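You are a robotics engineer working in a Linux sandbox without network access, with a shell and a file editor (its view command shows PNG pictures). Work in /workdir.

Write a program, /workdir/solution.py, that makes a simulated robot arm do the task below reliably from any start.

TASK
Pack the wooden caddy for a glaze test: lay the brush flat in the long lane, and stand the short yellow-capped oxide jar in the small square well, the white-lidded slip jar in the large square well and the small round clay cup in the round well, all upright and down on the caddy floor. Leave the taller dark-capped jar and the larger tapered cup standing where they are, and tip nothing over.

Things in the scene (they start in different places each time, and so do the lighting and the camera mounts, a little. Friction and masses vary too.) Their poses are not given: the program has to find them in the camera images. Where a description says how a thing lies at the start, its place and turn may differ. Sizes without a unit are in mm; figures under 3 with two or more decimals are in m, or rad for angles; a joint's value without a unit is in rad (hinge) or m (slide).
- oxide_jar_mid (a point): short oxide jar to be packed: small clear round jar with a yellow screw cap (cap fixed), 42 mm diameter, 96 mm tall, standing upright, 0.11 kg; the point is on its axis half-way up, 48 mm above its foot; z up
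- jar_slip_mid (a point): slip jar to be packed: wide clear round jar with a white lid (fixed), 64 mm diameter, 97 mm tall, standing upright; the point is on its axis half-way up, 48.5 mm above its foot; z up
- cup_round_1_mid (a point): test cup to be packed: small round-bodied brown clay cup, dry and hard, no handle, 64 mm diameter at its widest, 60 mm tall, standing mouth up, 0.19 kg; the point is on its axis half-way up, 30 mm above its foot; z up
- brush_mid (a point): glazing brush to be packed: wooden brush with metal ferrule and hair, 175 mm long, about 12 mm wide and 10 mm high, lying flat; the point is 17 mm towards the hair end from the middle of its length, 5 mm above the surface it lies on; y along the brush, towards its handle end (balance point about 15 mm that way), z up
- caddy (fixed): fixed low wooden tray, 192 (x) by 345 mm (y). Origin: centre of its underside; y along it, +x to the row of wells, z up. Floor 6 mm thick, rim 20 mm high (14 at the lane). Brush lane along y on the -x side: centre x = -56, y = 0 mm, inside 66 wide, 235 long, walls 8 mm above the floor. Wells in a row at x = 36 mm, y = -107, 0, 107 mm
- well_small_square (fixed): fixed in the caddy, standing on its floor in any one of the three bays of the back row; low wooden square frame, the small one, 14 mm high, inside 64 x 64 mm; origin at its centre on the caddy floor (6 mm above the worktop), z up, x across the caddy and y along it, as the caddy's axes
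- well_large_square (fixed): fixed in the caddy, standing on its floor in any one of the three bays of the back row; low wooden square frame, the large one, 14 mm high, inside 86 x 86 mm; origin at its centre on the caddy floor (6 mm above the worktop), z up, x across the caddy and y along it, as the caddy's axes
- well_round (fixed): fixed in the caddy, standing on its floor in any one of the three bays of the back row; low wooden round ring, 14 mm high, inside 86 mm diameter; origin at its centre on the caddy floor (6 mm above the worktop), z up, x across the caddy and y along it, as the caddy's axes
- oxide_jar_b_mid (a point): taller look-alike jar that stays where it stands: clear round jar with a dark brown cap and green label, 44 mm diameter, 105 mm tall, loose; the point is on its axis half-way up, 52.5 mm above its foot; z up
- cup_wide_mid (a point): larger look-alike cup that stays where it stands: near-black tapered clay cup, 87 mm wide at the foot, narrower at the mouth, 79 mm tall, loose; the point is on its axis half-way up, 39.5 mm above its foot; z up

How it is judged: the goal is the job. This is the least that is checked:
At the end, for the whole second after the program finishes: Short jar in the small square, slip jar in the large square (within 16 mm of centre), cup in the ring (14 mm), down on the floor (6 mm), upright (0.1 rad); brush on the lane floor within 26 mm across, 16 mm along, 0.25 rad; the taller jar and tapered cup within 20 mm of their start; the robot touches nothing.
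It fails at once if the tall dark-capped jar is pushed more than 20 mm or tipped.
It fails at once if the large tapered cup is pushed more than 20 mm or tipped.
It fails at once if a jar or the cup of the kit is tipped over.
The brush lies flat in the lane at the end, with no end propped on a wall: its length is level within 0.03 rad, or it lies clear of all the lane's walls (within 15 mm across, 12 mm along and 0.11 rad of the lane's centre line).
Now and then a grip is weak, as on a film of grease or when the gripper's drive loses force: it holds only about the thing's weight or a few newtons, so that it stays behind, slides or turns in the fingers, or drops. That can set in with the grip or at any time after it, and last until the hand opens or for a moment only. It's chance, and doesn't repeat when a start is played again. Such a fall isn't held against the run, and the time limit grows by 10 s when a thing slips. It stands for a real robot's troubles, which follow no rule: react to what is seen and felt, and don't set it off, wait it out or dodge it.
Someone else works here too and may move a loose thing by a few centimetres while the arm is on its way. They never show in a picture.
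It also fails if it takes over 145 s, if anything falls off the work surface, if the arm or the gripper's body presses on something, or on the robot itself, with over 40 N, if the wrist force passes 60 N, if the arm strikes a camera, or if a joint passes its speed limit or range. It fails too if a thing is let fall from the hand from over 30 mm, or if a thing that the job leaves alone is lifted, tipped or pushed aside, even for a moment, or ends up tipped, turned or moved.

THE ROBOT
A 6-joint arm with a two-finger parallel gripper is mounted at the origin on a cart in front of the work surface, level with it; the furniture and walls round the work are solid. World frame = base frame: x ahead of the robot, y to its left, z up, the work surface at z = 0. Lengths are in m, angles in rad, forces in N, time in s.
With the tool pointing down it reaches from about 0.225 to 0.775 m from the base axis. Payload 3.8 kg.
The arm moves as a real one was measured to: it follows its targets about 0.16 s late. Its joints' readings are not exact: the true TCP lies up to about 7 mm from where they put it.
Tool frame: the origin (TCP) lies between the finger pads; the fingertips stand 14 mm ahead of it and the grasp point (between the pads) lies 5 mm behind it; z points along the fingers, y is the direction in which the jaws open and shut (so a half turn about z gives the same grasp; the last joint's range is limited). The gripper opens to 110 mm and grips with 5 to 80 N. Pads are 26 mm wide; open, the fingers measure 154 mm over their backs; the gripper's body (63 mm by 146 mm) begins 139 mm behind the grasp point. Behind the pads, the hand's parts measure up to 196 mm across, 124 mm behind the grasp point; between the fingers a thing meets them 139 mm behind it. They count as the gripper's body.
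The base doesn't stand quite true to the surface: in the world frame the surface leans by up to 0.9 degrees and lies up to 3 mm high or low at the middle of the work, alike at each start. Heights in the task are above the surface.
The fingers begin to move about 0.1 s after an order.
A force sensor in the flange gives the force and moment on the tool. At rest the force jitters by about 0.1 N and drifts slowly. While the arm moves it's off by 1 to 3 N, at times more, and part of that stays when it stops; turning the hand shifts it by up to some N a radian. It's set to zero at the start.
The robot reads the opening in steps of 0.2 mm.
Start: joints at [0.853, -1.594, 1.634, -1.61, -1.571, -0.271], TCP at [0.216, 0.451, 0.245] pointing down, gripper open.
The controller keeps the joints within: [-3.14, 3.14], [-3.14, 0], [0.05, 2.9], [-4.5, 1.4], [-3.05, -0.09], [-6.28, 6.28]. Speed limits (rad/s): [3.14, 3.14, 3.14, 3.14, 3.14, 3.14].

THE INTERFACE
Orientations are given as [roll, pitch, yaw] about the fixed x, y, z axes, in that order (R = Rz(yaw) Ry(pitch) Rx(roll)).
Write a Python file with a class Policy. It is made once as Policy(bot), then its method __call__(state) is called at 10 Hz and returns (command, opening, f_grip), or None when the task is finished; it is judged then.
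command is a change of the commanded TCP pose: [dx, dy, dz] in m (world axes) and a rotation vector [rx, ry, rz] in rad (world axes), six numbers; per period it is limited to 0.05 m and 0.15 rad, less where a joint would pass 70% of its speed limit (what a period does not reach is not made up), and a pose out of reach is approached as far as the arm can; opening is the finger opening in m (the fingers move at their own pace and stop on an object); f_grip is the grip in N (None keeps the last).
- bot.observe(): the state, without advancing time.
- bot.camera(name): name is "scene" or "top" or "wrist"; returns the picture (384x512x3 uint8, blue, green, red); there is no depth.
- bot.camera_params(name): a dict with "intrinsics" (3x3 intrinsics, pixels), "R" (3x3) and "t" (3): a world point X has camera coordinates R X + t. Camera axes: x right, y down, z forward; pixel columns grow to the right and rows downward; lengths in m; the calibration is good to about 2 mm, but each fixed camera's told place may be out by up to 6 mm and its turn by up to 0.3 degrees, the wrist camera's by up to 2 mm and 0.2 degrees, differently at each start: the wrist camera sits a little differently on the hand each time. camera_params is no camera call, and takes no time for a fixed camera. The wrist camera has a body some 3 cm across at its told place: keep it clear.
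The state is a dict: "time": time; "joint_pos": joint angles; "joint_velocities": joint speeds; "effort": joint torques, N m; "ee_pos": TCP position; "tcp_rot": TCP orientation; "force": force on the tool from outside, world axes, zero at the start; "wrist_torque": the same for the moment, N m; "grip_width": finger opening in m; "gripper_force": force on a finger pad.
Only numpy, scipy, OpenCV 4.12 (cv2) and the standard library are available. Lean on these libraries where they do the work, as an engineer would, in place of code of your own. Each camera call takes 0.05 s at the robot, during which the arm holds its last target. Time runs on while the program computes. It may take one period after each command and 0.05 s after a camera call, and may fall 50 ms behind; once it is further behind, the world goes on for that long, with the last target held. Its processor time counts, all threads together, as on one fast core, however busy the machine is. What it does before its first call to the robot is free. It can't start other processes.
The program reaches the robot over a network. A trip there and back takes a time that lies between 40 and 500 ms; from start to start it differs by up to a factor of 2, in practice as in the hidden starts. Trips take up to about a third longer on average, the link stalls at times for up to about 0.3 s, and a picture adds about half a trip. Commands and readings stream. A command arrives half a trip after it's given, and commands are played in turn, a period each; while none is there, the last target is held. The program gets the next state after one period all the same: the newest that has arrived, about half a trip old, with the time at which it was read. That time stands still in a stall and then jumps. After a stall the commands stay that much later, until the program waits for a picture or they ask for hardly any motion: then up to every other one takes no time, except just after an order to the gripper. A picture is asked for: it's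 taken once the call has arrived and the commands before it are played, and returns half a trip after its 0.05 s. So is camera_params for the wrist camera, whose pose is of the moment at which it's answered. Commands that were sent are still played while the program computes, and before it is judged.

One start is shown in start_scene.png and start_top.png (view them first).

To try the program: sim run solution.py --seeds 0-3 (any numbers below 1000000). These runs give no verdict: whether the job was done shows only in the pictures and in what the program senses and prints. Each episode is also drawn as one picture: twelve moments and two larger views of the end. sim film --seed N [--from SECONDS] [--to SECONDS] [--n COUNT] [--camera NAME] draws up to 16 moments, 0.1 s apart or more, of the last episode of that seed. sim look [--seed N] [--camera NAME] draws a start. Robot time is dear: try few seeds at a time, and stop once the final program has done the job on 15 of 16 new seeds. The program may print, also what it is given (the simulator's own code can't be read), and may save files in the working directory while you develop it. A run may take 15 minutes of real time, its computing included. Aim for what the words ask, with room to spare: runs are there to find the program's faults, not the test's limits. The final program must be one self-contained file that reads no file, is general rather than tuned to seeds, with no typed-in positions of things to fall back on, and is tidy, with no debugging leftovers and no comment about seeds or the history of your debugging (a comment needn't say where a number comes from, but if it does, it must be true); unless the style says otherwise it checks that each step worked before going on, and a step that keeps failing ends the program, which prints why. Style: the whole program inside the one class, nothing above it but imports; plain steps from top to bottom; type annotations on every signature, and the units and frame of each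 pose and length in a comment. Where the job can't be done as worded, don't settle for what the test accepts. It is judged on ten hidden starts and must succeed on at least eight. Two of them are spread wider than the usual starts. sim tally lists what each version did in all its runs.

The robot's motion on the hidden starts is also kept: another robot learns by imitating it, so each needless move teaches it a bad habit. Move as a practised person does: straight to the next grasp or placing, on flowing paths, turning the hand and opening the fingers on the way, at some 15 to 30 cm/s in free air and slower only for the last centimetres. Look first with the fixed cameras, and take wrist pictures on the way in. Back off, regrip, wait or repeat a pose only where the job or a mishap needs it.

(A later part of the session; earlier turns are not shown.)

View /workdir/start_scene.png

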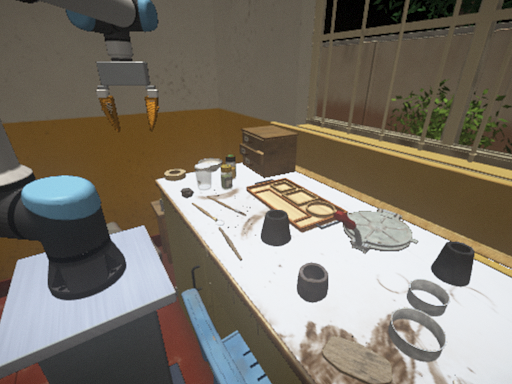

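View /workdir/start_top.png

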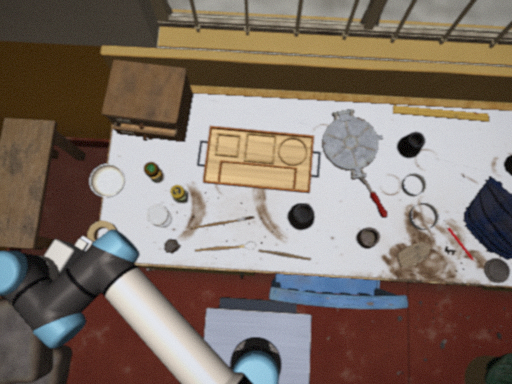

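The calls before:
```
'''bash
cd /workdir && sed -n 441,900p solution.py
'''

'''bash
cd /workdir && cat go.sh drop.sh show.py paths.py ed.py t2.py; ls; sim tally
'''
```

```text
        rows += [(*pose[[0, 1, 3]], self.shapes[name].half_length, 0, self.shapes[name].radius, -1,
                  pose[2] + self.shapes[name].height) for name, pose in self.things.items() if name != without]
        return np.vstack([rows, self.fixtures])

    @staticmethod
    def clearance(poses: np.ndarray, points: np.ndarray, obstacles: np.ndarray) -> np.ndarray:
        """Gap (m) from points of the hand frame to obstacles, for each hand pose (world) and obstacle."""
        x, y, yaw, half_x, half_y, rounding, low, high = obstacles.T.astype(np.float32)
        tilted = (points[:, 2] + 1j * points[:, 0]) * np.exp(1j * poses[:, 4:])  # up + 1j * forward
        flat = poses[:, :1] + 1j * poses[:, 1:2] + np.exp(1j * poses[:, 3:4]) * (tilted.imag + 1j * points[:, 1])
        flat = (flat.astype(np.complex64)[..., None] - (x + 1j * y)) * np.exp(-1j * yaw)
        z = (poses[:, 2:3] + tilted.real).astype(np.float32)[..., None]
        over_x, over_y = abs(flat.real) - half_x, abs(flat.imag) - half_y
        beside = np.hypot(np.maximum(over_x, 0), np.maximum(over_y, 0)) + np.minimum(np.maximum(over_x, over_y), 0) - rounding
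        beyond = np.maximum(z - high, low - z)
        return (np.hypot(np.maximum(beside, 0), np.maximum(beyond, 0)) + np.minimum(np.maximum(beside, beyond), 0)).min(axis=1)

    @staticmethod
    def absolute(frame: np.ndarray, pose: np.ndarray) -> np.ndarray:
        """A thing's pose, given in `frame`, in the frame that `frame` is given in."""
        flat = complex(*pose[:2]) * np.exp(1j * frame[3])
        return frame[:4] + (flat.real, flat.imag, pose[2], pose[3])

    @staticmethod
    def relative(frame: np.ndarray, pose: np.ndarray) -> np.ndarray:
        """A thing's pose in `frame`; both are given in the same frame."""
        change = pose - frame[:4]
        flat = complex(*change[:2]) * np.exp(-1j * frame[3])
        return np.r_[flat.real, flat.imag, change[2:]]

    # ---------------------------------------------------------------- looking

    def first_look(self) -> Optional[str]:
        """Find everything before moving. The wrist camera sees what the arm hides from above."""
        self.start = np.r_[self.state["ee_pos"], self.state["tcp_rot"][2], 0]  # hand pose, world
        self.target, self.opening = self.start.copy(), 0.11  # the last hand pose and opening (m) ordered
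        told = self.bot.camera_params("wrist")
        self.lens = told["intrinsics"]
        to_camera = np.vstack([np.c_[told["R"], told["t"]], (0, 0, 0, 1)])
        self.mount = np.linalg.inv(to_camera @ self.tool_frame(self.start))  # m, from the camera's frame to the tool's
        top, scene, wrist = self.fixed_view("top"), self.fixed_view("scene"), self.wrist_view()
        if not self.find_caddy(top):
            return "the caddy is not to be seen"
        self.order = self.find_wells(top)
        for name in self.shapes:
            self.find(name, [top, wrist], scene)
        self.first_spots = {name: pose[:2].copy() for name, pose in self.things.items()}  # m, world
        self.fixtures = np.reshape(self.find_clutter(top) + self.find_lever(top, scene), (-1, 8))  # see obstacles
        return None

    def find_missing(self) -> None:
        """Look again with the fixed cameras for whatever the arm hid before."""
        if missing := [name for name in self.shapes if name not in self.things]:
            top, scene = self.fixed_view("top"), self.fixed_view("scene")
            for name in missing:
                self.find(name, [top], scene)

    def find_caddy(self, top: SimpleNamespace) -> bool:
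        """Find the caddy's pose in the top picture."""
        tan = cv2.morphologyEx(self.plan(top, "tan", self.RIM), cv2.MORPH_CLOSE, np.ones((5, 5)))
        best = 0.0
        for centre, size, yaw in self.blobs(tan > 0.5, 0.06):
            if abs(min(size) - 2 * self.CADDY_HALF[0]) < 0.05 and abs(max(size) - 2 * self.CADDY_HALF[1]) < 0.05:
                for turn in (0, np.pi):
                    guess = np.r_[centre, self.TABLE, yaw + turn + (size[0] > size[1]) * np.pi / 2]
                    pose, score = self.fit(top, self.caddy_shape(()), guess, (0.009, 0.009, 0, 0.03), (0.003, 0.003, 0, 0.015))
                    if score > best:
                        best, self.caddy = score, pose
        return best > 0.3

    def find_wells(self, top: SimpleNamespace) -> tuple[str, ...]:
        """Whose well is in each bay: a well's wall is darker and redder than the floor inside it."""
        poses, contrast = self.spread(self.caddy, (0.002, 0.004, 0, 0), (0.001, 0.001, 0, 0)), {}
        for name, y in itertools.product(self.WELLS, self.BAYS_Y):
            wall, floor = (self.outline([self.well_line(name, y, out)], 0.005)[0] for out in (0.0025, -0.0035))
            wall, floor = (self.sample(top, "wall", self.pixels(top, poses, line)) for line in (wall, floor))
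            contrast[name, y] = wall.mean(axis=1) - floor.mean(axis=1)
        return max(self.trays, key=lambda order: sum(contrast[bay] for bay in zip(order, self.BAYS_Y)).max())

    def find(self, name: str, views: list[SimpleNamespace], scene: SimpleNamespace) -> None:
        """Search the worktop for a thing in views from above; the scene view backs it up."""
        shape = self.shapes[name]
        grid = self.free_spots(np.array([0.53, 0]), (0.264 if shape.round else 0.24, 0.56), 0.003)  # m, world
        guesses = [guess for view in views + [scene] * (name == "slip jar")  # which is faint from above
                   for guess in self.peaks(view, shape, grid if shape.round else self.along_lines(view, grid))]
        best = 0.56 if shape.round else 0.45  # the least match that counts
        span, step = (0.012, 0.012, 0, 0.04), (0.003, 0.003, 0, 0 if shape.round else 0.02)
        for guess in guesses:
            pose, score = max((self.fit(view, shape, guess, span, step) for view in views), key=lambda fit: fit[1])
            if shape.round and score > 0.1:
                score += 0.7 * self.edge_match(scene, shape, self.spread(pose, span, step)).max()
            if score > best:
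                best, self.things[name] = score, np.r_[pose[:2], self.ground(pose), pose[3]]

    def find_near(self, view: SimpleNamespace, shape: SimpleNamespace, spot: np.ndarray) -> tuple[np.ndarray, float]:
        """Best pose (world) of a shape round a spot (world) in a wrist view, and its match."""
        poses = self.free_spots(spot[:2], (0.15, 0.15), 0.002 if shape.round else 0.003)
        if shape is self.shapes["brush"]:
            poses = self.along_lines(view, poses)
        elif not shape.round:
            poses = self.free_spots(spot[:2], (0.15, 0.15), 0.004)
            poses = (poses[:, None] + self.spread(np.zeros(4), (0, 0, 0, np.pi), (0, 0, 0, np.pi / 24))[1:]).reshape(-1, 4)
        fits = [(np.r_[spot[:3], 0], 0.0)]
        for guess in self.peaks(view, shape, poses):
            guess[2] = self.ground(guess)
            if guess[2] == self.FLOOR and not shape.round and shape is not self.shapes["brush"]:
                guess[2] = self.RIM - 0.003  # a fallen jar lies on the walls
            fits.append(self.fit(view, shape, guess, (0.008, 0.008, 0, 0.09), (0.002, 0.002, 0, 0 if shape.round else 0.03)))
        return max(fits, key=lambda fit: fit[1])

    def free_spots(self, middle: np.ndarray, span: Sequence[float], step: float) -> np.ndarray:
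        """Poses (world) on the worktop round `middle`, within reach and clear of known jars and cups; all in m."""
        grid = self.spread(np.r_[middle, self.TABLE, 0], (*span, 0, 0), (step, step, 0, 0))
        grid = grid[np.hypot(grid[:, 0], grid[:, 1]) < self.REACH]
        for name, pose in self.things.items():
            if self.shapes[name].round:
                grid = grid[np.hypot(*(grid - pose)[:, :2].T) > self.shapes[name].radius + 0.015]
        return grid

    def peaks(self, view: SimpleNamespace, shape: SimpleNamespace, poses: np.ndarray) -> list[np.ndarray]:
        """The few poses (world) that match best, no two of them alike."""
        score, found = self.match(view, shape, poses), []
        while score.any() and len(found) < (3 if shape.round else 8):
            found.append(poses[score.argmax()].copy())
            change = poses - found[-1]
            score[(np.hypot(change[:, 0], change[:, 1]) < 0.03) & (np.cos(change[:, 3]) > 0)] = 0
        return found

    def along_lines(self, view: SimpleNamespace, grid: np.ndarray) -> np.ndarray:
        """Brush poses (world) worth trying: at grid points by a dark line, and turned along it."""
        cross = np.array([(x, y, 0.006) for x, y in ((0, 0), (0.014, 0), (-0.014, 0), (0, 0.014), (0, -0.014))])  # m
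        on_line = self.sample(view, "line", self.pixels(view, grid, cross)) > 0.7
        grid = grid[on_line[:, 0] | (on_line[:, 1] & on_line[:, 2]) | (on_line[:, 3] & on_line[:, 4])]
        yaws = np.linspace(0, 2 * np.pi, 160, endpoint=False)
        along = sum(self.sample(view, "line", self.pixels(view, grid, np.c_[x * np.cos(yaws), x * np.sin(yaws), 0 * yaws + 0.006]))
                    for x in (-0.09, -0.06, -0.03, 0.03, 0.09))  # m, brush frame
        cells, turns = np.nonzero(along > 3.2)
        return np.c_[grid[cells, :3], yaws[turns]]

    def find_clutter(self, top: SimpleNamespace) -> list[tuple]:
        """Obstacles for the dark furniture beside the caddy and for small lumps on the worktop."""
        rows = []
        dark = self.plan(top, "grey", 0.1) < 0.55
        dark[:round((self.caddy[0] - 0.06 - 0.25) / 0.004)] = False
        for edge in cv2.findContours(self.opened(dark, 0.12), cv2.RETR_EXTERNAL, cv2.CHAIN_APPROX_SIMPLE)[0]:
            corners = cv2.approxPolyDP(edge, 3, True)[:, 0, ::-1] * 0.004 + (0.25, -0.6)  # m, world
            for a, b in zip(corners, np.roll(corners, 1, axis=0)):
                rows.append((*(a + b) / 2, np.arctan2(*(b - a)[::-1]), np.linalg.norm(b - a) / 2, 0, 0.005, -1, 0.2))
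        for centre, size, _ in self.blobs(self.plan(top, "grey", 0.02) < 0.55, 0.025):
            if max(size) < 0.07 and all(np.linalg.norm(centre - pose[:2]) > 0.05 for pose in self.things.values()):
                rows.append((*centre, 0, 0, 0, max(size) / 2, -1, 0.03))
        return rows

    def find_lever(self, top: SimpleNamespace, scene: SimpleNamespace) -> list[tuple]:
        """Obstacles along the press's raised lever, whose red grip both fixed cameras see."""
        points = []  # m, world
        for z in np.arange(0.06, 0.25, 0.01):
            cells = np.argwhere((self.plan(top, "red", z) > 0.5) & (self.plan(scene, "red", z) > 0.5))
            points += [(x, y, z) for x, y in cells * 0.004 + (0.25, -0.6) if x > 0.33 and abs(y) < 0.42]
        if len(points) < 20:
            return []
        fitted = cv2.fitLine(np.float32(points), cv2.DIST_HUBER, 0, 0.001, 0.01)[:, 0]
        axis, middle = fitted[:3] * np.sign(fitted[2]), fitted[3:]
        tip = np.percentile((points - middle) @ axis, 98)  # m along the axis
        links = middle + np.outer(np.arange(tip, tip - 0.18, -0.02), axis)
        return [(x, y, 0, 0, 0, 0.015, z - 0.015, z + 0.015) for x, y, z in links]

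    def sight(self, view: SimpleNamespace, name: str, shape: SimpleNamespace, span: float) -> bool:
        """Update a thing's pose from a wrist view, if its shape is seen within `span` (m) of it."""
        step = (0.002, 0.002, 0, 0) if shape.round else (0.003, 0.003, 0, 0.03)
        pose, score = self.fit(view, shape, self.things[name], (span, span, 0, 8 * span), step)
        if score > self.SEEN:
            self.things[name] = np.r_[pose[:2], self.ground(pose), pose[3]]
            self.sighted.add(name)
        return score > self.SEEN

    def sight_caddy(self, view: SimpleNamespace) -> None:
        """Update the caddy's pose from a wrist view, and over the lane check the wells' order.

        The first shift is the top camera's error, so it also goes for all that only it has seen.
        """
        first = "caddy" not in self.sighted
        span, step = ((0.018, 0.018, 0, 0.024), (0.002, 0.002, 0, 0.012)) if first else ((0.002, 0.002, 0, 0), (0.001, 0.001, 0, 0))
        pose, score = self.fit(view, self.trays[self.order], self.caddy, span, step)
        if score < 0.4 * self.SEEN:  # the hand hides half of it
            return
        if first:
            shift = (pose - self.caddy)[:2]  # m, world
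            self.fixtures[:, :2] += shift
            for name in self.things.keys() - self.sighted:
                self.things[name][:2] += shift
            self.sighted.add("caddy")
        if first and self.held.name == "brush":
            self.order = max(self.trays, key=lambda order: self.match(view, self.trays[order], pose[None])[0]
                             + 0.015 * (order == self.order))
        self.caddy = pose

    def sight_held(self, view: SimpleNamespace) -> None:
        """Update how the held jar or cup sits in the hand: it may have slid in the fingers."""
        shape, guess = self.shapes[self.held.name], self.absolute(view.hand, self.held.pose)
        pose, score = self.fit(view, shape, guess, (0.004, 0.004, 0, 0), (0.001, 0.001, 0, 0))
        slid, slid_score = self.fit(view, shape, guess - (0, 0, 0.018, 0), (0.003, 0.003, 0.027, 0), (0.0015, 0.0015, 0.003, 0))
        if slid_score > score + 0.08 and abs(slid[2] - guess[2]) > 0.004:
            pose, score = slid - (0, 0, 0.002, 0), slid_score  # reckoned low: better a hair's drop than a push
        if score > self.SEEN:
            self.held.pose = self.relative(view.hand, pose)

    def ground(self, pose: np.ndarray) -> float:
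        """World z (m) of the surface under a pose."""
        return self.FLOOR if (abs(self.relative(self.caddy, pose)[:2]) < self.CADDY_HALF).all() else self.TABLE

    # ---------------------------------------------------------------- pictures

    def fixed_view(self, camera: str) -> SimpleNamespace:
        told = self.bot.camera_params(camera)
        return self.make_view(self.bot.camera(camera), told["intrinsics"], np.c_[told["R"], told["t"]])

    def wrist_view(self) -> SimpleNamespace:
        """A wrist picture, with the hand's pose (world) at the moment it was taken."""
        image = self.bot.camera("wrist")
        state = self.bot.observe()
        lag = np.r_[state["ee_pos"], state["tcp_rot"][2], 0] - self.target
        lag[3] = (lag[3] + np.pi) % (2 * np.pi) - np.pi
        hand = self.target + 2.2 * lag  # the arm is still closing in, and the reading is the later
        view = self.make_view(image, self.lens, np.linalg.inv(self.tool_frame(hand) @ self.mount)[:3])
        view.hand = hand
        return view

    def tool_frame(self, pose: np.ndarray) -> np.ndarray:
        """4 x 4 transform (m) from the tool frame to the world, for a hand pose."""
        return np.vstack([np.c_[self.tool_rotation(pose).as_matrix(), pose[:3]], (0, 0, 0, 1)])

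    def make_view(self, image: np.ndarray, lens: np.ndarray, to_camera: np.ndarray) -> SimpleNamespace:
        """A picture's colour and edge maps; `to_camera` (3 x 4, m) takes world points to the camera."""
        sparse = image[::4, ::4].reshape(-1, 3)
        dimmest = sparse.min(axis=1)
        worktop = np.median(sparse[dimmest >= np.percentile(dimmest, 90)], axis=0)
        eye = -to_camera[:, :3].T @ to_camera[:, 3]  # m, world
        per_metre = lens[0, 0] / eye[2]  # pixels, on the worktop below the camera
        image = cv2.GaussianBlur(image / worktop.astype(np.float32), None, max(0.7, 0.001 * per_metre))
        blue, green, red = cv2.split(image)
        grey, warm = (blue + green + red) / 3, red - blue

        # Edges are complex: twice the gradient's angle, and a size near 1 however faint they are.
        gx, gy = cv2.Sobel(image, -1, 1, 0), cv2.Sobel(image, -1, 0, 1)
        edges = cv2.transform(gx * gx - gy * gy, np.ones((1, 3))) + 2j * cv2.transform(gx * gy, np.ones((1, 3)))
        strength = abs(edges)
        edges /= cv2.dilate(strength, np.ones((3, 3))) + 2 * np.median(strength[::4, ::4]) + 1e-6

        thin = np.ones((2 * round(0.008 * per_metre) + 1,) * 2)
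        ramp = self.ramp
        line = ramp(cv2.morphologyEx(blue, cv2.MORPH_BLACKHAT, thin), 0.04, 0.16)
        reddish = ramp(red - green - 2 * abs(green - blue), 0.05, 0.10)
        maps = {
            "edges": edges,
            "grey": grey,
            "line": line,
            "bare": 1 - 0.6 * line,
            "brown": ramp(blue, 0.85, 0.7) * ramp(warm, 0.0, 0.04),
            "green": ramp(green - np.maximum(red, blue), 0.02, 0.08),
            "yellow": ramp(green - blue, 0.12, 0.25) * ramp(green / (red + 0.01), 0.70, 0.78),
            "black": ramp(grey, 0.55, 0.40) * ramp(abs(warm), 0.14, 0.07),
            "clay": ramp(grey, 0.75, 0.62) * ramp(abs(warm - 0.04), 0.18, 0.10),
            "white": ramp(grey, 0.75, 0.88) * ramp(abs(warm), 0.22, 0.12),
            "steel": (0.4 + 0.6 * ramp(warm, 0.12, 0.05)) * ramp(grey, 0.35, 0.5),
            "tan": ramp(warm, 0.13, 0.19) * ramp(red, 0.5, 0.6),
            "red": reddish,
            "hidden": cv2.dilate(reddish, np.ones((3, 3))),
            "wall": np.log((red + 0.02) / (green + 0.02) ** 2),
        }
        return SimpleNamespace(maps={name: np.pad(plane, 1) for name, plane in maps.items()},
                               matrix=lens @ to_camera, eye=eye)

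    @staticmethod
    def ramp(value: np.ndarray, zero: float, one: float) -> np.ndarray:
        return np.clip((value - zero) / (one - zero), 0, 1)

    @staticmethod
    def plan(view: SimpleNamespace, name: str, z: float) -> np.ndarray:
        """A map laid on the level z (m, world): 4 mm cells, rows from x = 0.25, columns from y = -0.6."""
        cell_to_world = np.array([[0, 0.004, 0.25], [0.004, 0, -0.6], [0, 0, z], [0, 0, 1]])
        return cv2.warpPerspective(view.maps[name][1:-1, 1:-1], view.matrix @ cell_to_world, (300, 175),
                                   flags=cv2.INTER_LINEAR | cv2.WARP_INVERSE_MAP)

    @staticmethod
    def opened(mask: np.ndarray, width: float) -> np.ndarray:
        """A plan mask without its parts narrower than `width` (m)."""
        return cv2.morphologyEx(mask.astype(np.uint8), cv2.MORPH_OPEN, np.ones((round(width / 0.004) | 1,) * 2))

    def blobs(self, mask: np.ndarray, width: float) -> list[tuple[np.ndarray, np.ndarray, float]]:
        """Centre, size (m) and yaw, in the world, of each patch of a plan mask wider than `width` (m)."""
        edges = cv2.findContours(self.opened(mask, width), cv2.RETR_EXTERNAL, cv2.CHAIN_APPROX_SIMPLE)[0]
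        boxes = [cv2.minAreaRect(np.ascontiguousarray(edge[:, 0, ::-1])) for edge in edges]
        return [(0.004 * np.array(centre) + (0.25, -0.6), 0.004 * np.array(size), np.radians(angle))
                for centre, size, angle in boxes]

    # ---------------------------------------------------------------- matching shapes to pictures

    def fit(self, view: SimpleNamespace, shape: SimpleNamespace, guess: np.ndarray,
            span: Sequence[float], step: Sequence[float]) -> tuple[np.ndarray, float]:
        """Best pose (world) within `span` of a guess, and its match; span and step go by pose axis."""
        for _ in range(3):
            poses = self.spread(guess, span, step)
            score = self.match(view, shape, poses)
            guess = poses[score.argmax()] if score.any() else guess
            span, step = step, np.array(step) / 2
        return guess, float(score.max())

    @staticmethod
    def spread(pose: np.ndarray, span: Sequence[float], step: Sequence[float]) -> np.ndarray:
        """A grid of poses round a pose; an axis whose step is 0 stays fixed."""
        axes = [middle + pitch * np.arange(-round(half / pitch), round(half / pitch) + 1) if pitch else [middle]
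                for middle, half, pitch in zip(pose, span, step)]
        return np.stack(np.meshgrid(*axes, indexing="ij"), axis=-1).reshape(-1, 4)

    def match(self, view: SimpleNamespace, shape: SimpleNamespace, poses: np.ndarray) -> np.ndarray:
        """How well (0 to 1) a shape's colours and outline match a view, for each pose (world)."""
        score, likely = np.ones(len(poses)), np.arange(len(poses))
        for colour, points in shape.patches:
            at = self.pixels(view, poses[likely], points)
            score[likely] *= self.visible_mean(view, at, self.sample(view, colour, at))
            likely = likely[score[likely] > 0.35]
        match = np.zeros(len(poses))
        match[likely] = np.sqrt(score[likely]) * self.edge_match(view, shape, poses[likely])
        return np.maximum(match, 0)

    def edge_match(self, view: SimpleNamespace, shape: SimpleNamespace, poses: np.ndarray) -> np.ndarray:
        """Share of a shape's outline that runs along edges of a view, for each pose (world)."""
        if shape.round:
            poses = np.c_[poses[:, :3], np.arctan2(view.eye[1] - poses[:, 1], view.eye[0] - poses[:, 0])]
        at, ahead = (self.pixels(view, poses, points) for points in shape.edges)
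        along = np.conj(ahead - at) ** 2
        return self.visible_mean(view, at, -(self.sample(view, "edges", at) * along).real / (abs(along) + 1e-9))

    def visible_mean(self, view: SimpleNamespace, pixels: np.ndarray, values: np.ndarray) -> np.ndarray:
        """Mean of each row of values, leaving out up to half where the lever's red grip hides the pixels."""
        shown = 1 - self.sample(view, "hidden", pixels)
        return (values * shown).mean(axis=1) / np.maximum(shown.mean(axis=1), 0.5)

    @staticmethod
    def pixels(view: SimpleNamespace, poses: np.ndarray, points: np.ndarray) -> np.ndarray:
        """Pixels (column + 1j * row) of points (m, shape frame), one row for each pose (world)."""
        x, y, z, shift = view.matrix.T
        cos, sin = np.cos(poses[:, 3:]), np.sin(poses[:, 3:])
        matrices = np.stack([cos * x + sin * y, cos * y - sin * x, 0 * cos + z, poses[:, :3] @ (x, y, z) + shift], axis=-1)
        u, v, w = np.float32(matrices.transpose(1, 0, 2)) @ np.float32(np.c_[points, np.ones(len(points))].T)
        return (u + 1j * v) * (1 / np.maximum(w, 0.01))

    @staticmethod
    def sample(view: SimpleNamespace, name: str, pixels: np.ndarray) -> np.ndarray:
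        """A map's values at pixels; 0 outside the picture."""
        plane = view.maps[name]
        rows = np.clip(pixels.imag + 1.5, 0, plane.shape[0] - 1).astype(np.int32)
        columns = np.clip(pixels.real + 1.5, 0, plane.shape[1] - 1).astype(np.int32)
        return plane[rows, columns]

    # ---------------------------------------------------------------- shapes (m, each in its own frame)

    def round_shape(self, profile: Sequence[tuple[float, float]], belly: int, colour: str, patch: float,
                    cap: float = 0.0, mouth: Sequence[float] = ()) -> SimpleNamespace:
        """A jar or cup, standing (as seen from +x) and fallen.

        `profile` lists (radius, z) from foot to top, and its entry `belly` is the lower outline seen from above.
        `patch` is the radius at which its top has the colour, `cap` its cap's depth, `mouth` the radii of its hollow.
        """
        (top, height), radius = profile[-1], max(profile)[0]
        sides = [np.array([(0, side * r, z) for r, z in profile]) for side in (-1, 1)]
        lines = [self.arc(rim, height, 29) for rim in (top, *mouth)] + [self.arc(*profile[belly], 11, 1.3)]
        shape = SimpleNamespace(round=True, height=height, radius=radius, half_length=0.0,
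                                hull=np.vstack([self.arc(radius, z, 9)[1:] for z in (0, height)]),
                                edges=self.outline(lines + [side[belly:] for side in sides], 0.012),
                                patches=[(colour, self.arc(patch, height, 9)[1:])])
        shape.close_up = shape

        lines = [self.arc(*ring, 9, 1.4) for ring in {profile[0], (top, height - cap), (top, height)}]
        lines += sides + [self.arc(top, height - 0.006, 3, 0.6)]
        *lines, coloured = (line[:, ::-1] + (-height / 2, 0, radius) for line in lines)
        shape.fallen = SimpleNamespace(round=False, edges=self.outline(lines, 0.006), patches=[(colour, coloured)])
        return shape

    def brush_shape(self) -> SimpleNamespace:
        """The brush, 207 mm long with its hair: x and half width of the handle, ferrule and hair."""
        profile = [(-0.103, 0.0032), (-0.078, 0.0033), (-0.018, 0.005), (0.050, 0.003),
                   (0.051, 0.0048), (0.075, 0.0048), (0.087, 0.006), (0.102, 0.0035)]
        lines = [[(x, side * half, 0.005) for x, half in profile] for side in (-1, 1)]
        lines += [[(x, y, 0.007) for y in np.linspace(-0.002, 0.002, 4)] for x in (-0.1035, 0.051, 0.075)]
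        colours = [("line", np.linspace(-0.098, 0.045, 9)), ("brown", (-0.098, -0.09, -0.082)),
                   ("steel", (0.058, 0.063, 0.068)), ("brown", (0.082, 0.089, 0.096)),
                   ("bare", (-0.135, -0.125, -0.115, 0.115, 0.125, 0.135))]
        patches = [(colour, np.array([(x, 0, 0.006) for x in xs])) for colour, xs in colours]
        edges = self.outline(lines, 0.008)
        return SimpleNamespace(round=False, height=0.010, radius=0.005, half_length=0.099, edges=edges, patches=patches,
                               hull=np.linspace((-0.104, 0, 0), (0.104, 0, 0), 11),
                               close_up=SimpleNamespace(round=False, edges=edges, patches=patches[1:3]))  # the hand hides the hair

    def caddy_shape(self, order: Sequence[str]) -> SimpleNamespace:
        """The top edges of the caddy's rim and lane; given an `order` of things, also their wells and all foot edges."""
        lines = []
        for wall in (0.0, 0.007):
            x, y = np.array(self.CADDY_HALF) - wall
            lines += [[(-x, -y, 0.02), (x, -y, 0.02), (x, y, 0.02), (-x, y, 0.02)], [(-x, -y, 0.014), (-x, y, 0.014)]]
        for wall in (0.0, 0.006):
            x, y = np.array(self.LANE_HALF) + wall + (self.LANE_X, 0)
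            lines.append([(-0.089, -y, 0.014), (x, -y, 0.014), (x, y, 0.014), (-0.089, y, 0.014)])
        lines += [self.well_line(name, y, wall) for name, y in zip(order, self.BAYS_Y) for wall in (0.0, 0.005)]
        if order:
            lines += [np.array(line) * (1, 1, 0) + (0, 0, 0.006 * (count > 1)) for count, line in enumerate(lines)]
        return SimpleNamespace(round=False, edges=self.outline(lines, 0.018 if order else 0.008), patches=[])

    def well_line(self, name: str, y: float, out: float) -> np.ndarray:
        """Line (caddy frame) round the top of a thing's well in the bay at y, `out` from its inside."""
        half = self.WELLS[name] + out
        square = np.array([(i * half, j * half, 0.02) for i, j in ((-1, -1), (1, -1), (1, 1), (-1, 1), (-1, -1))])
        return (self.arc(half, 0.02, 19) if name == "cup" else square) + (self.WELLS_X, y, 0)

    @staticmethod
    def arc(radius: float, z: float, count: int, half_angle: float = np.pi) -> np.ndarray:
        """Points on a level circle, to `half_angle` either side of +x."""
        angles = np.linspace(-half_angle, half_angle, count)
        return np.c_[radius * np.cos(angles), radius * np.sin(angles), np.full(count, z)]

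    @staticmethod
    def outline(lines: Sequence[Any], spacing: float) -> np.ndarray:
        """Points along polylines, about `spacing` apart, and for each a point 1 mm further on."""
        pieces = []
        for line in lines:
            for a, b in zip(np.array(line[:-1]), np.array(line[1:])):
                length = np.linalg.norm(b - a)
                count = max(1, round(length / spacing))
                points = a + np.outer((np.arange(count) + 0.5) / count, b - a)
                pieces.append(np.stack([points, points + 0.001 * (b - a) / length]))
        return np.concatenate(pieces, axis=1)
```

```text
#!/bin/bash
./mkdev.sh; sim run dev.py --seeds $1 | tee run.log
awk '/^seed [0-9]+:/{s=$2;gsub(":","",s)} /^ +log /{print "mv logs/"$2".pkl logs/s"s".pkl"}' run.log | sh
#!/bin/bash
# $1 seeds, $2 dict name -> metres from the grasp at which the test lets go
./mkdev.sh; sed 's/^class Policy(Base):/class Log(Base):/' dev.py > drop.py
cat >> drop.py <<P

class Policy(Log):
    drops=$2
    left=0
    def __call__(s,st):
        r=super().__call__(st)
        if r and s.held and not s.held.tilt and s.held.name in s.drops and np.linalg.norm(s.target[:2]-s.held.grasp[:2])>s.drops[s.held.name]:
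            s.drops={k:v for k,v in s.drops.items() if k!=s.held.name}; s.left=2; s.w=s.held.width; print('test drop',s.held.name,round(st['time'],1))
        if r and s.left: s.left-=1; return r[0],s.w+.006,r[2]
        return r
P
sim run drop.py --seeds $1 | tee run.log
awk '/^seed [0-9]+:/{s=$2;gsub(":","",s)} /^ +log /{print "mv logs/"$2".pkl logs/sd"s".pkl"}' run.log | sh
from common import *
import sys
from solution import Policy
P=Policy(None)
def L(k): return pickle.load(open(f'logs/s{k}.pkl','rb'))
def states(l,a,b):
    for s in l['states']:
        if a<=s['time']<=b: print(f"{s['time']:.2f} pos",np.round(s['ee_pos']*1e3,1),'tgt',np.round(s['target'][:3]*1e3,1),f"{s['target'][3]:.2f} w {s['grip_width']*1e3:.1f} o {s['opening']*1e3:.0f} gf {s['gripper_force']:.1f} F",np.round(s['force'],1),s['held'],f"{s['cpu']:.2f}")
def pics(l,first=3,n=4,out='m0.png',last=99,scale=1):
    I=[]
    for i,(t,im,lens,tc) in enumerate(l['views']):
        if i<first or i>last: continue
        v=P.make_view(im,lens,tc);im=cv2.resize(im,None,fx=scale,fy=scale,interpolation=cv2.INTER_CUBIC);cv2.putText(im,f'{i} {t:.1f}',(5,15),0,.5,(255,255,255),1);r=0
        for vn,nm,g,p,sc,span in l['fits']:
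            if vn!=i or r>5: continue
            sh=P.shapes[nm[:-7]].fallen if nm.endswith('fallen') else P.shapes.get(nm) or P.caddy_shape(l['order']);q=p.copy()
            if sh.round:q[3]=np.arctan2(v.eye[1]-p[1],v.eye[0]-p[0])
            for u in P.pixels(v,q[None],sh.edges[0])[0]: cv2.circle(im,(int(round((u.real+.5)*scale-.5)),int(round((u.imag+.5)*scale-.5))),1,(0,0,255) if nm!='caddy' else (255,0,0),-1)
            r+=1;cv2.putText(im,f'{nm} {sc:.2f} d={np.round((p-g)*1e3,0)}',(5,15+15*r),0,.45,(0,255,0),1)
        I.append(im)
    cv2.imwrite(out,grid(I,n))
def best(l,ids=None,out='m0.png',n=4):
    """only the best fit of each shape in each wrist view"""
    l=dict(l);B={}
    for f in l['fits']:
        if (f[0],f[1]) not in B or f[4]>B[f[0],f[1]][4]: B[f[0],f[1]]=f
    if ids is None: ids=sorted({f[0] for f in l['fits'] if f[5][0]==.008})
    l['fits']=[(ids.index(f[0]),*f[1:]) for f in B.values() if f[0] in ids];l['views']=[l['views'][i] for i in ids]
    pics(l,0,n,out)
from show import *
def paths(ks,out='m0.png'):
  I=[]
  for k in ks:
    l=L(k);t,im,lens,tc=l['views'][0];o=ortho(im,dict(intrinsics=lens,R=tc[:,:3],t=tc[:,3]),.004,x0=.2,res=.001)
    side=np.full((280,o.shape[1],3),255,'u1');sp=np.full((160,o.shape[1],3),235,'u1');S=l['states'];T=S[-1]['time']
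    for a,b in zip(S,S[1:]):
      c=(0,0,255) if a['held'] else (255,80,0);px=lambda p:(int((.5-p[1])*1e3),int((.8-p[0])*1e3));pz=lambda p:(int((.5-p[1])*1e3),int(275-p[2]*1e3))
      cv2.line(o,px(a['ee_pos']),px(b['ee_pos']),c,2);cv2.line(side,pz(a['ee_pos']),pz(b['ee_pos']),c,1)
      if b['time']>a['time']:
        v=np.linalg.norm(b['ee_pos']-a['ee_pos'])/(b['time']-a['time']);cv2.rectangle(sp,(int(a['time']/T*950),155),(int(b['time']/T*950),int(155-v*500)),c,-1)
    for s in S:
      if s['gripper_force']>5 and np.linalg.norm(s['joint_velocities'])<.01:
        e=.06*np.r_[-np.sin(s['target'][3]),np.cos(s['target'][3]),0];cv2.line(o,px(s['ee_pos']+e),px(s['ee_pos']-e),(0,160,0),1)
    I.append(np.vstack([cv2.putText(o,str(k),(5,25),0,1,(0,255,255),2),side,sp]))
  cv2.imwrite(out,grid(I,2))
class Ed:
    def __init__(s,f='solution.py'): s.f=f; s.s=open(f).read()
    def __call__(s,a,b):
        assert s.s.count(a)==1,(s.s.count(a),a)
        s.s=s.s.replace(a,b); open(s.f,'w').write(s.s)
from common import *
import time,sys,glob
from solution import Policy
class Bot:
    def __init__(s,d): s.d=d
    def camera(s,n): return s.d[n][0]
    def camera_params(s,n): return s.d[n][1]
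    def observe(s): return s.d['st']
def start(k):
    d=load(k);P=Policy(Bot(d));P.state=d['st'];t=time.process_time();r=P.first_look();return P,d,r,time.process_time()-t
if __name__=='__main__':
  I=[]
  for k in eval(sys.argv[1]):
    P,d,r,t=start(k)
    top=P.fixed_view('top')
    sc=[P.match(top,P.shapes['brush'],P.things['brush'][None])[0],sum(f[6]>0 for f in P.fixtures)]
    print(k,r,f'{t:.2f}s',P.caddy,P.order,np.round(sc[:2],3),len(P.fixtures),[n for n in P.shapes if n not in P.things])
    im=ortho(*d['top'],.004,res=.0015);px=lambda p:(int((.5-p[1])/.0015),int((.8-p[0])/.0015))
    for ci,(name,sh) in enumerate(P.shapes.items()):
        if name not in P.things: continue
        b=P.things[name];col=[(0,255,0),(0,255,255),(255,0,255),(0,0,255),(255,0,0),(255,128,0)][ci]
        cv2.circle(im,px(b),int(sh.radius/.0015),col,1)
        if not sh.round: cv2.line(im,px(b),px(b[:2]+.1*np.r_[np.cos(b[3]),np.sin(b[3])]),col,1)
        if name in P.GRASP_Z: cv2.circle(im,px(P.place_of(name)),5,col,-1)
    for x,y,a,hx,hy,rr,lo,hi in P.fixtures:
        e=hx*np.r_[np.cos(a),np.sin(a)];cv2.line(im,px((x,y)+e),px((x,y)-e),(255,255,0),2);cv2.circle(im,px((x,y)),int(rr/.0015),(255,255,0),1)
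    I.append(cv2.putText(im,str(k),(5,25),0,1,(0,255,255),2))
  cv2.imwrite('m0.png',grid(I[:12],3))
  if I[12:]: cv2.imwrite('m1.png',grid(I[12:],3))

an.py
an2.py
common.py
data
dev.py
drop.py
drop.sh
ed.py
go.sh
head.txt
logs
m.png
m0.png
m1.png
m2.png
mkdev.sh
p.log
paths.py
perc.py
pics
probe.py
probe2.py
probe3.py
probe4.py
probe5.py
probe6.py
run.log
show.py
solution.py
start_scene.png
start_top.png
starts
t1.py
t10.py
t11.py
t12.py
t2.py
t3.py
t4.py
t5.py
t6.py
t7.py
t8.py
t9.py
v1.py
versions 1-3: 27 runs
version 4, probe3.py: 1 runs, on seeds 2; peak wrist force 54 N, highest fall 0 mm, largest shift of a thing to be left alone 0 mm
version 5, probe4.py: 1 runs, on seeds 5; peak wrist force 12 N, highest fall 0 mm, largest shift of a thing to be left alone 0 mm
version 6, probe5.py: 1 runs, on seeds 6; peak wrist force 15 N, highest fall 0 mm, largest shift of a thing to be left alone 0 mm
version 7, dev.py: 2 runs, on seeds 2-3; peak wrist force 58 N, highest fall 19 mm, largest shift of a thing to be left alone 0 mm
version 8, dev.py: 4 runs, on seeds 2-5; peak wrist force 5 N, highest fall 9 mm, largest shift of a thing to be left alone 0 mm
version 9, dev.py: 8 runs, on seeds 6-13; peak wrist force 6 N, highest fall 1 mm, largest shift of a thing to be left alone 0 mm
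version 10, dev.py: 4 runs, on seeds 14-17; peak wrist force 18 N, highest fall 0 mm, largest shift of a thing to be left alone 0 mm
version 11, drop.py: 4 runs, on seeds 14-17; peak wrist force 0 N, highest fall 0 mm, largest shift of a thing to be left alone 0 mm
version 12, drop.py: 2 runs, on seeds 14-15; peak wrist force 4 N, highest fall 48 mm, largest shift of a thing to be left alone 16 mm
version 13, probe6.py: 1 runs, on seeds 21; peak wrist force 11 N, highest fall 0 mm, largest shift of a thing to be left alone 0 mm
version 14, dev.py: 4 runs, on seeds 18-21; peak wrist force 18 N, highest fall 0 mm, largest shift of a thing to be left alone 0 mm
version 15, dev.py: 1 runs, on seeds 18; peak wrist force 48 N, highest fall 34 mm, largest shift of a thing to be left alone 0 mm
The program as it stands hasn't run.
```

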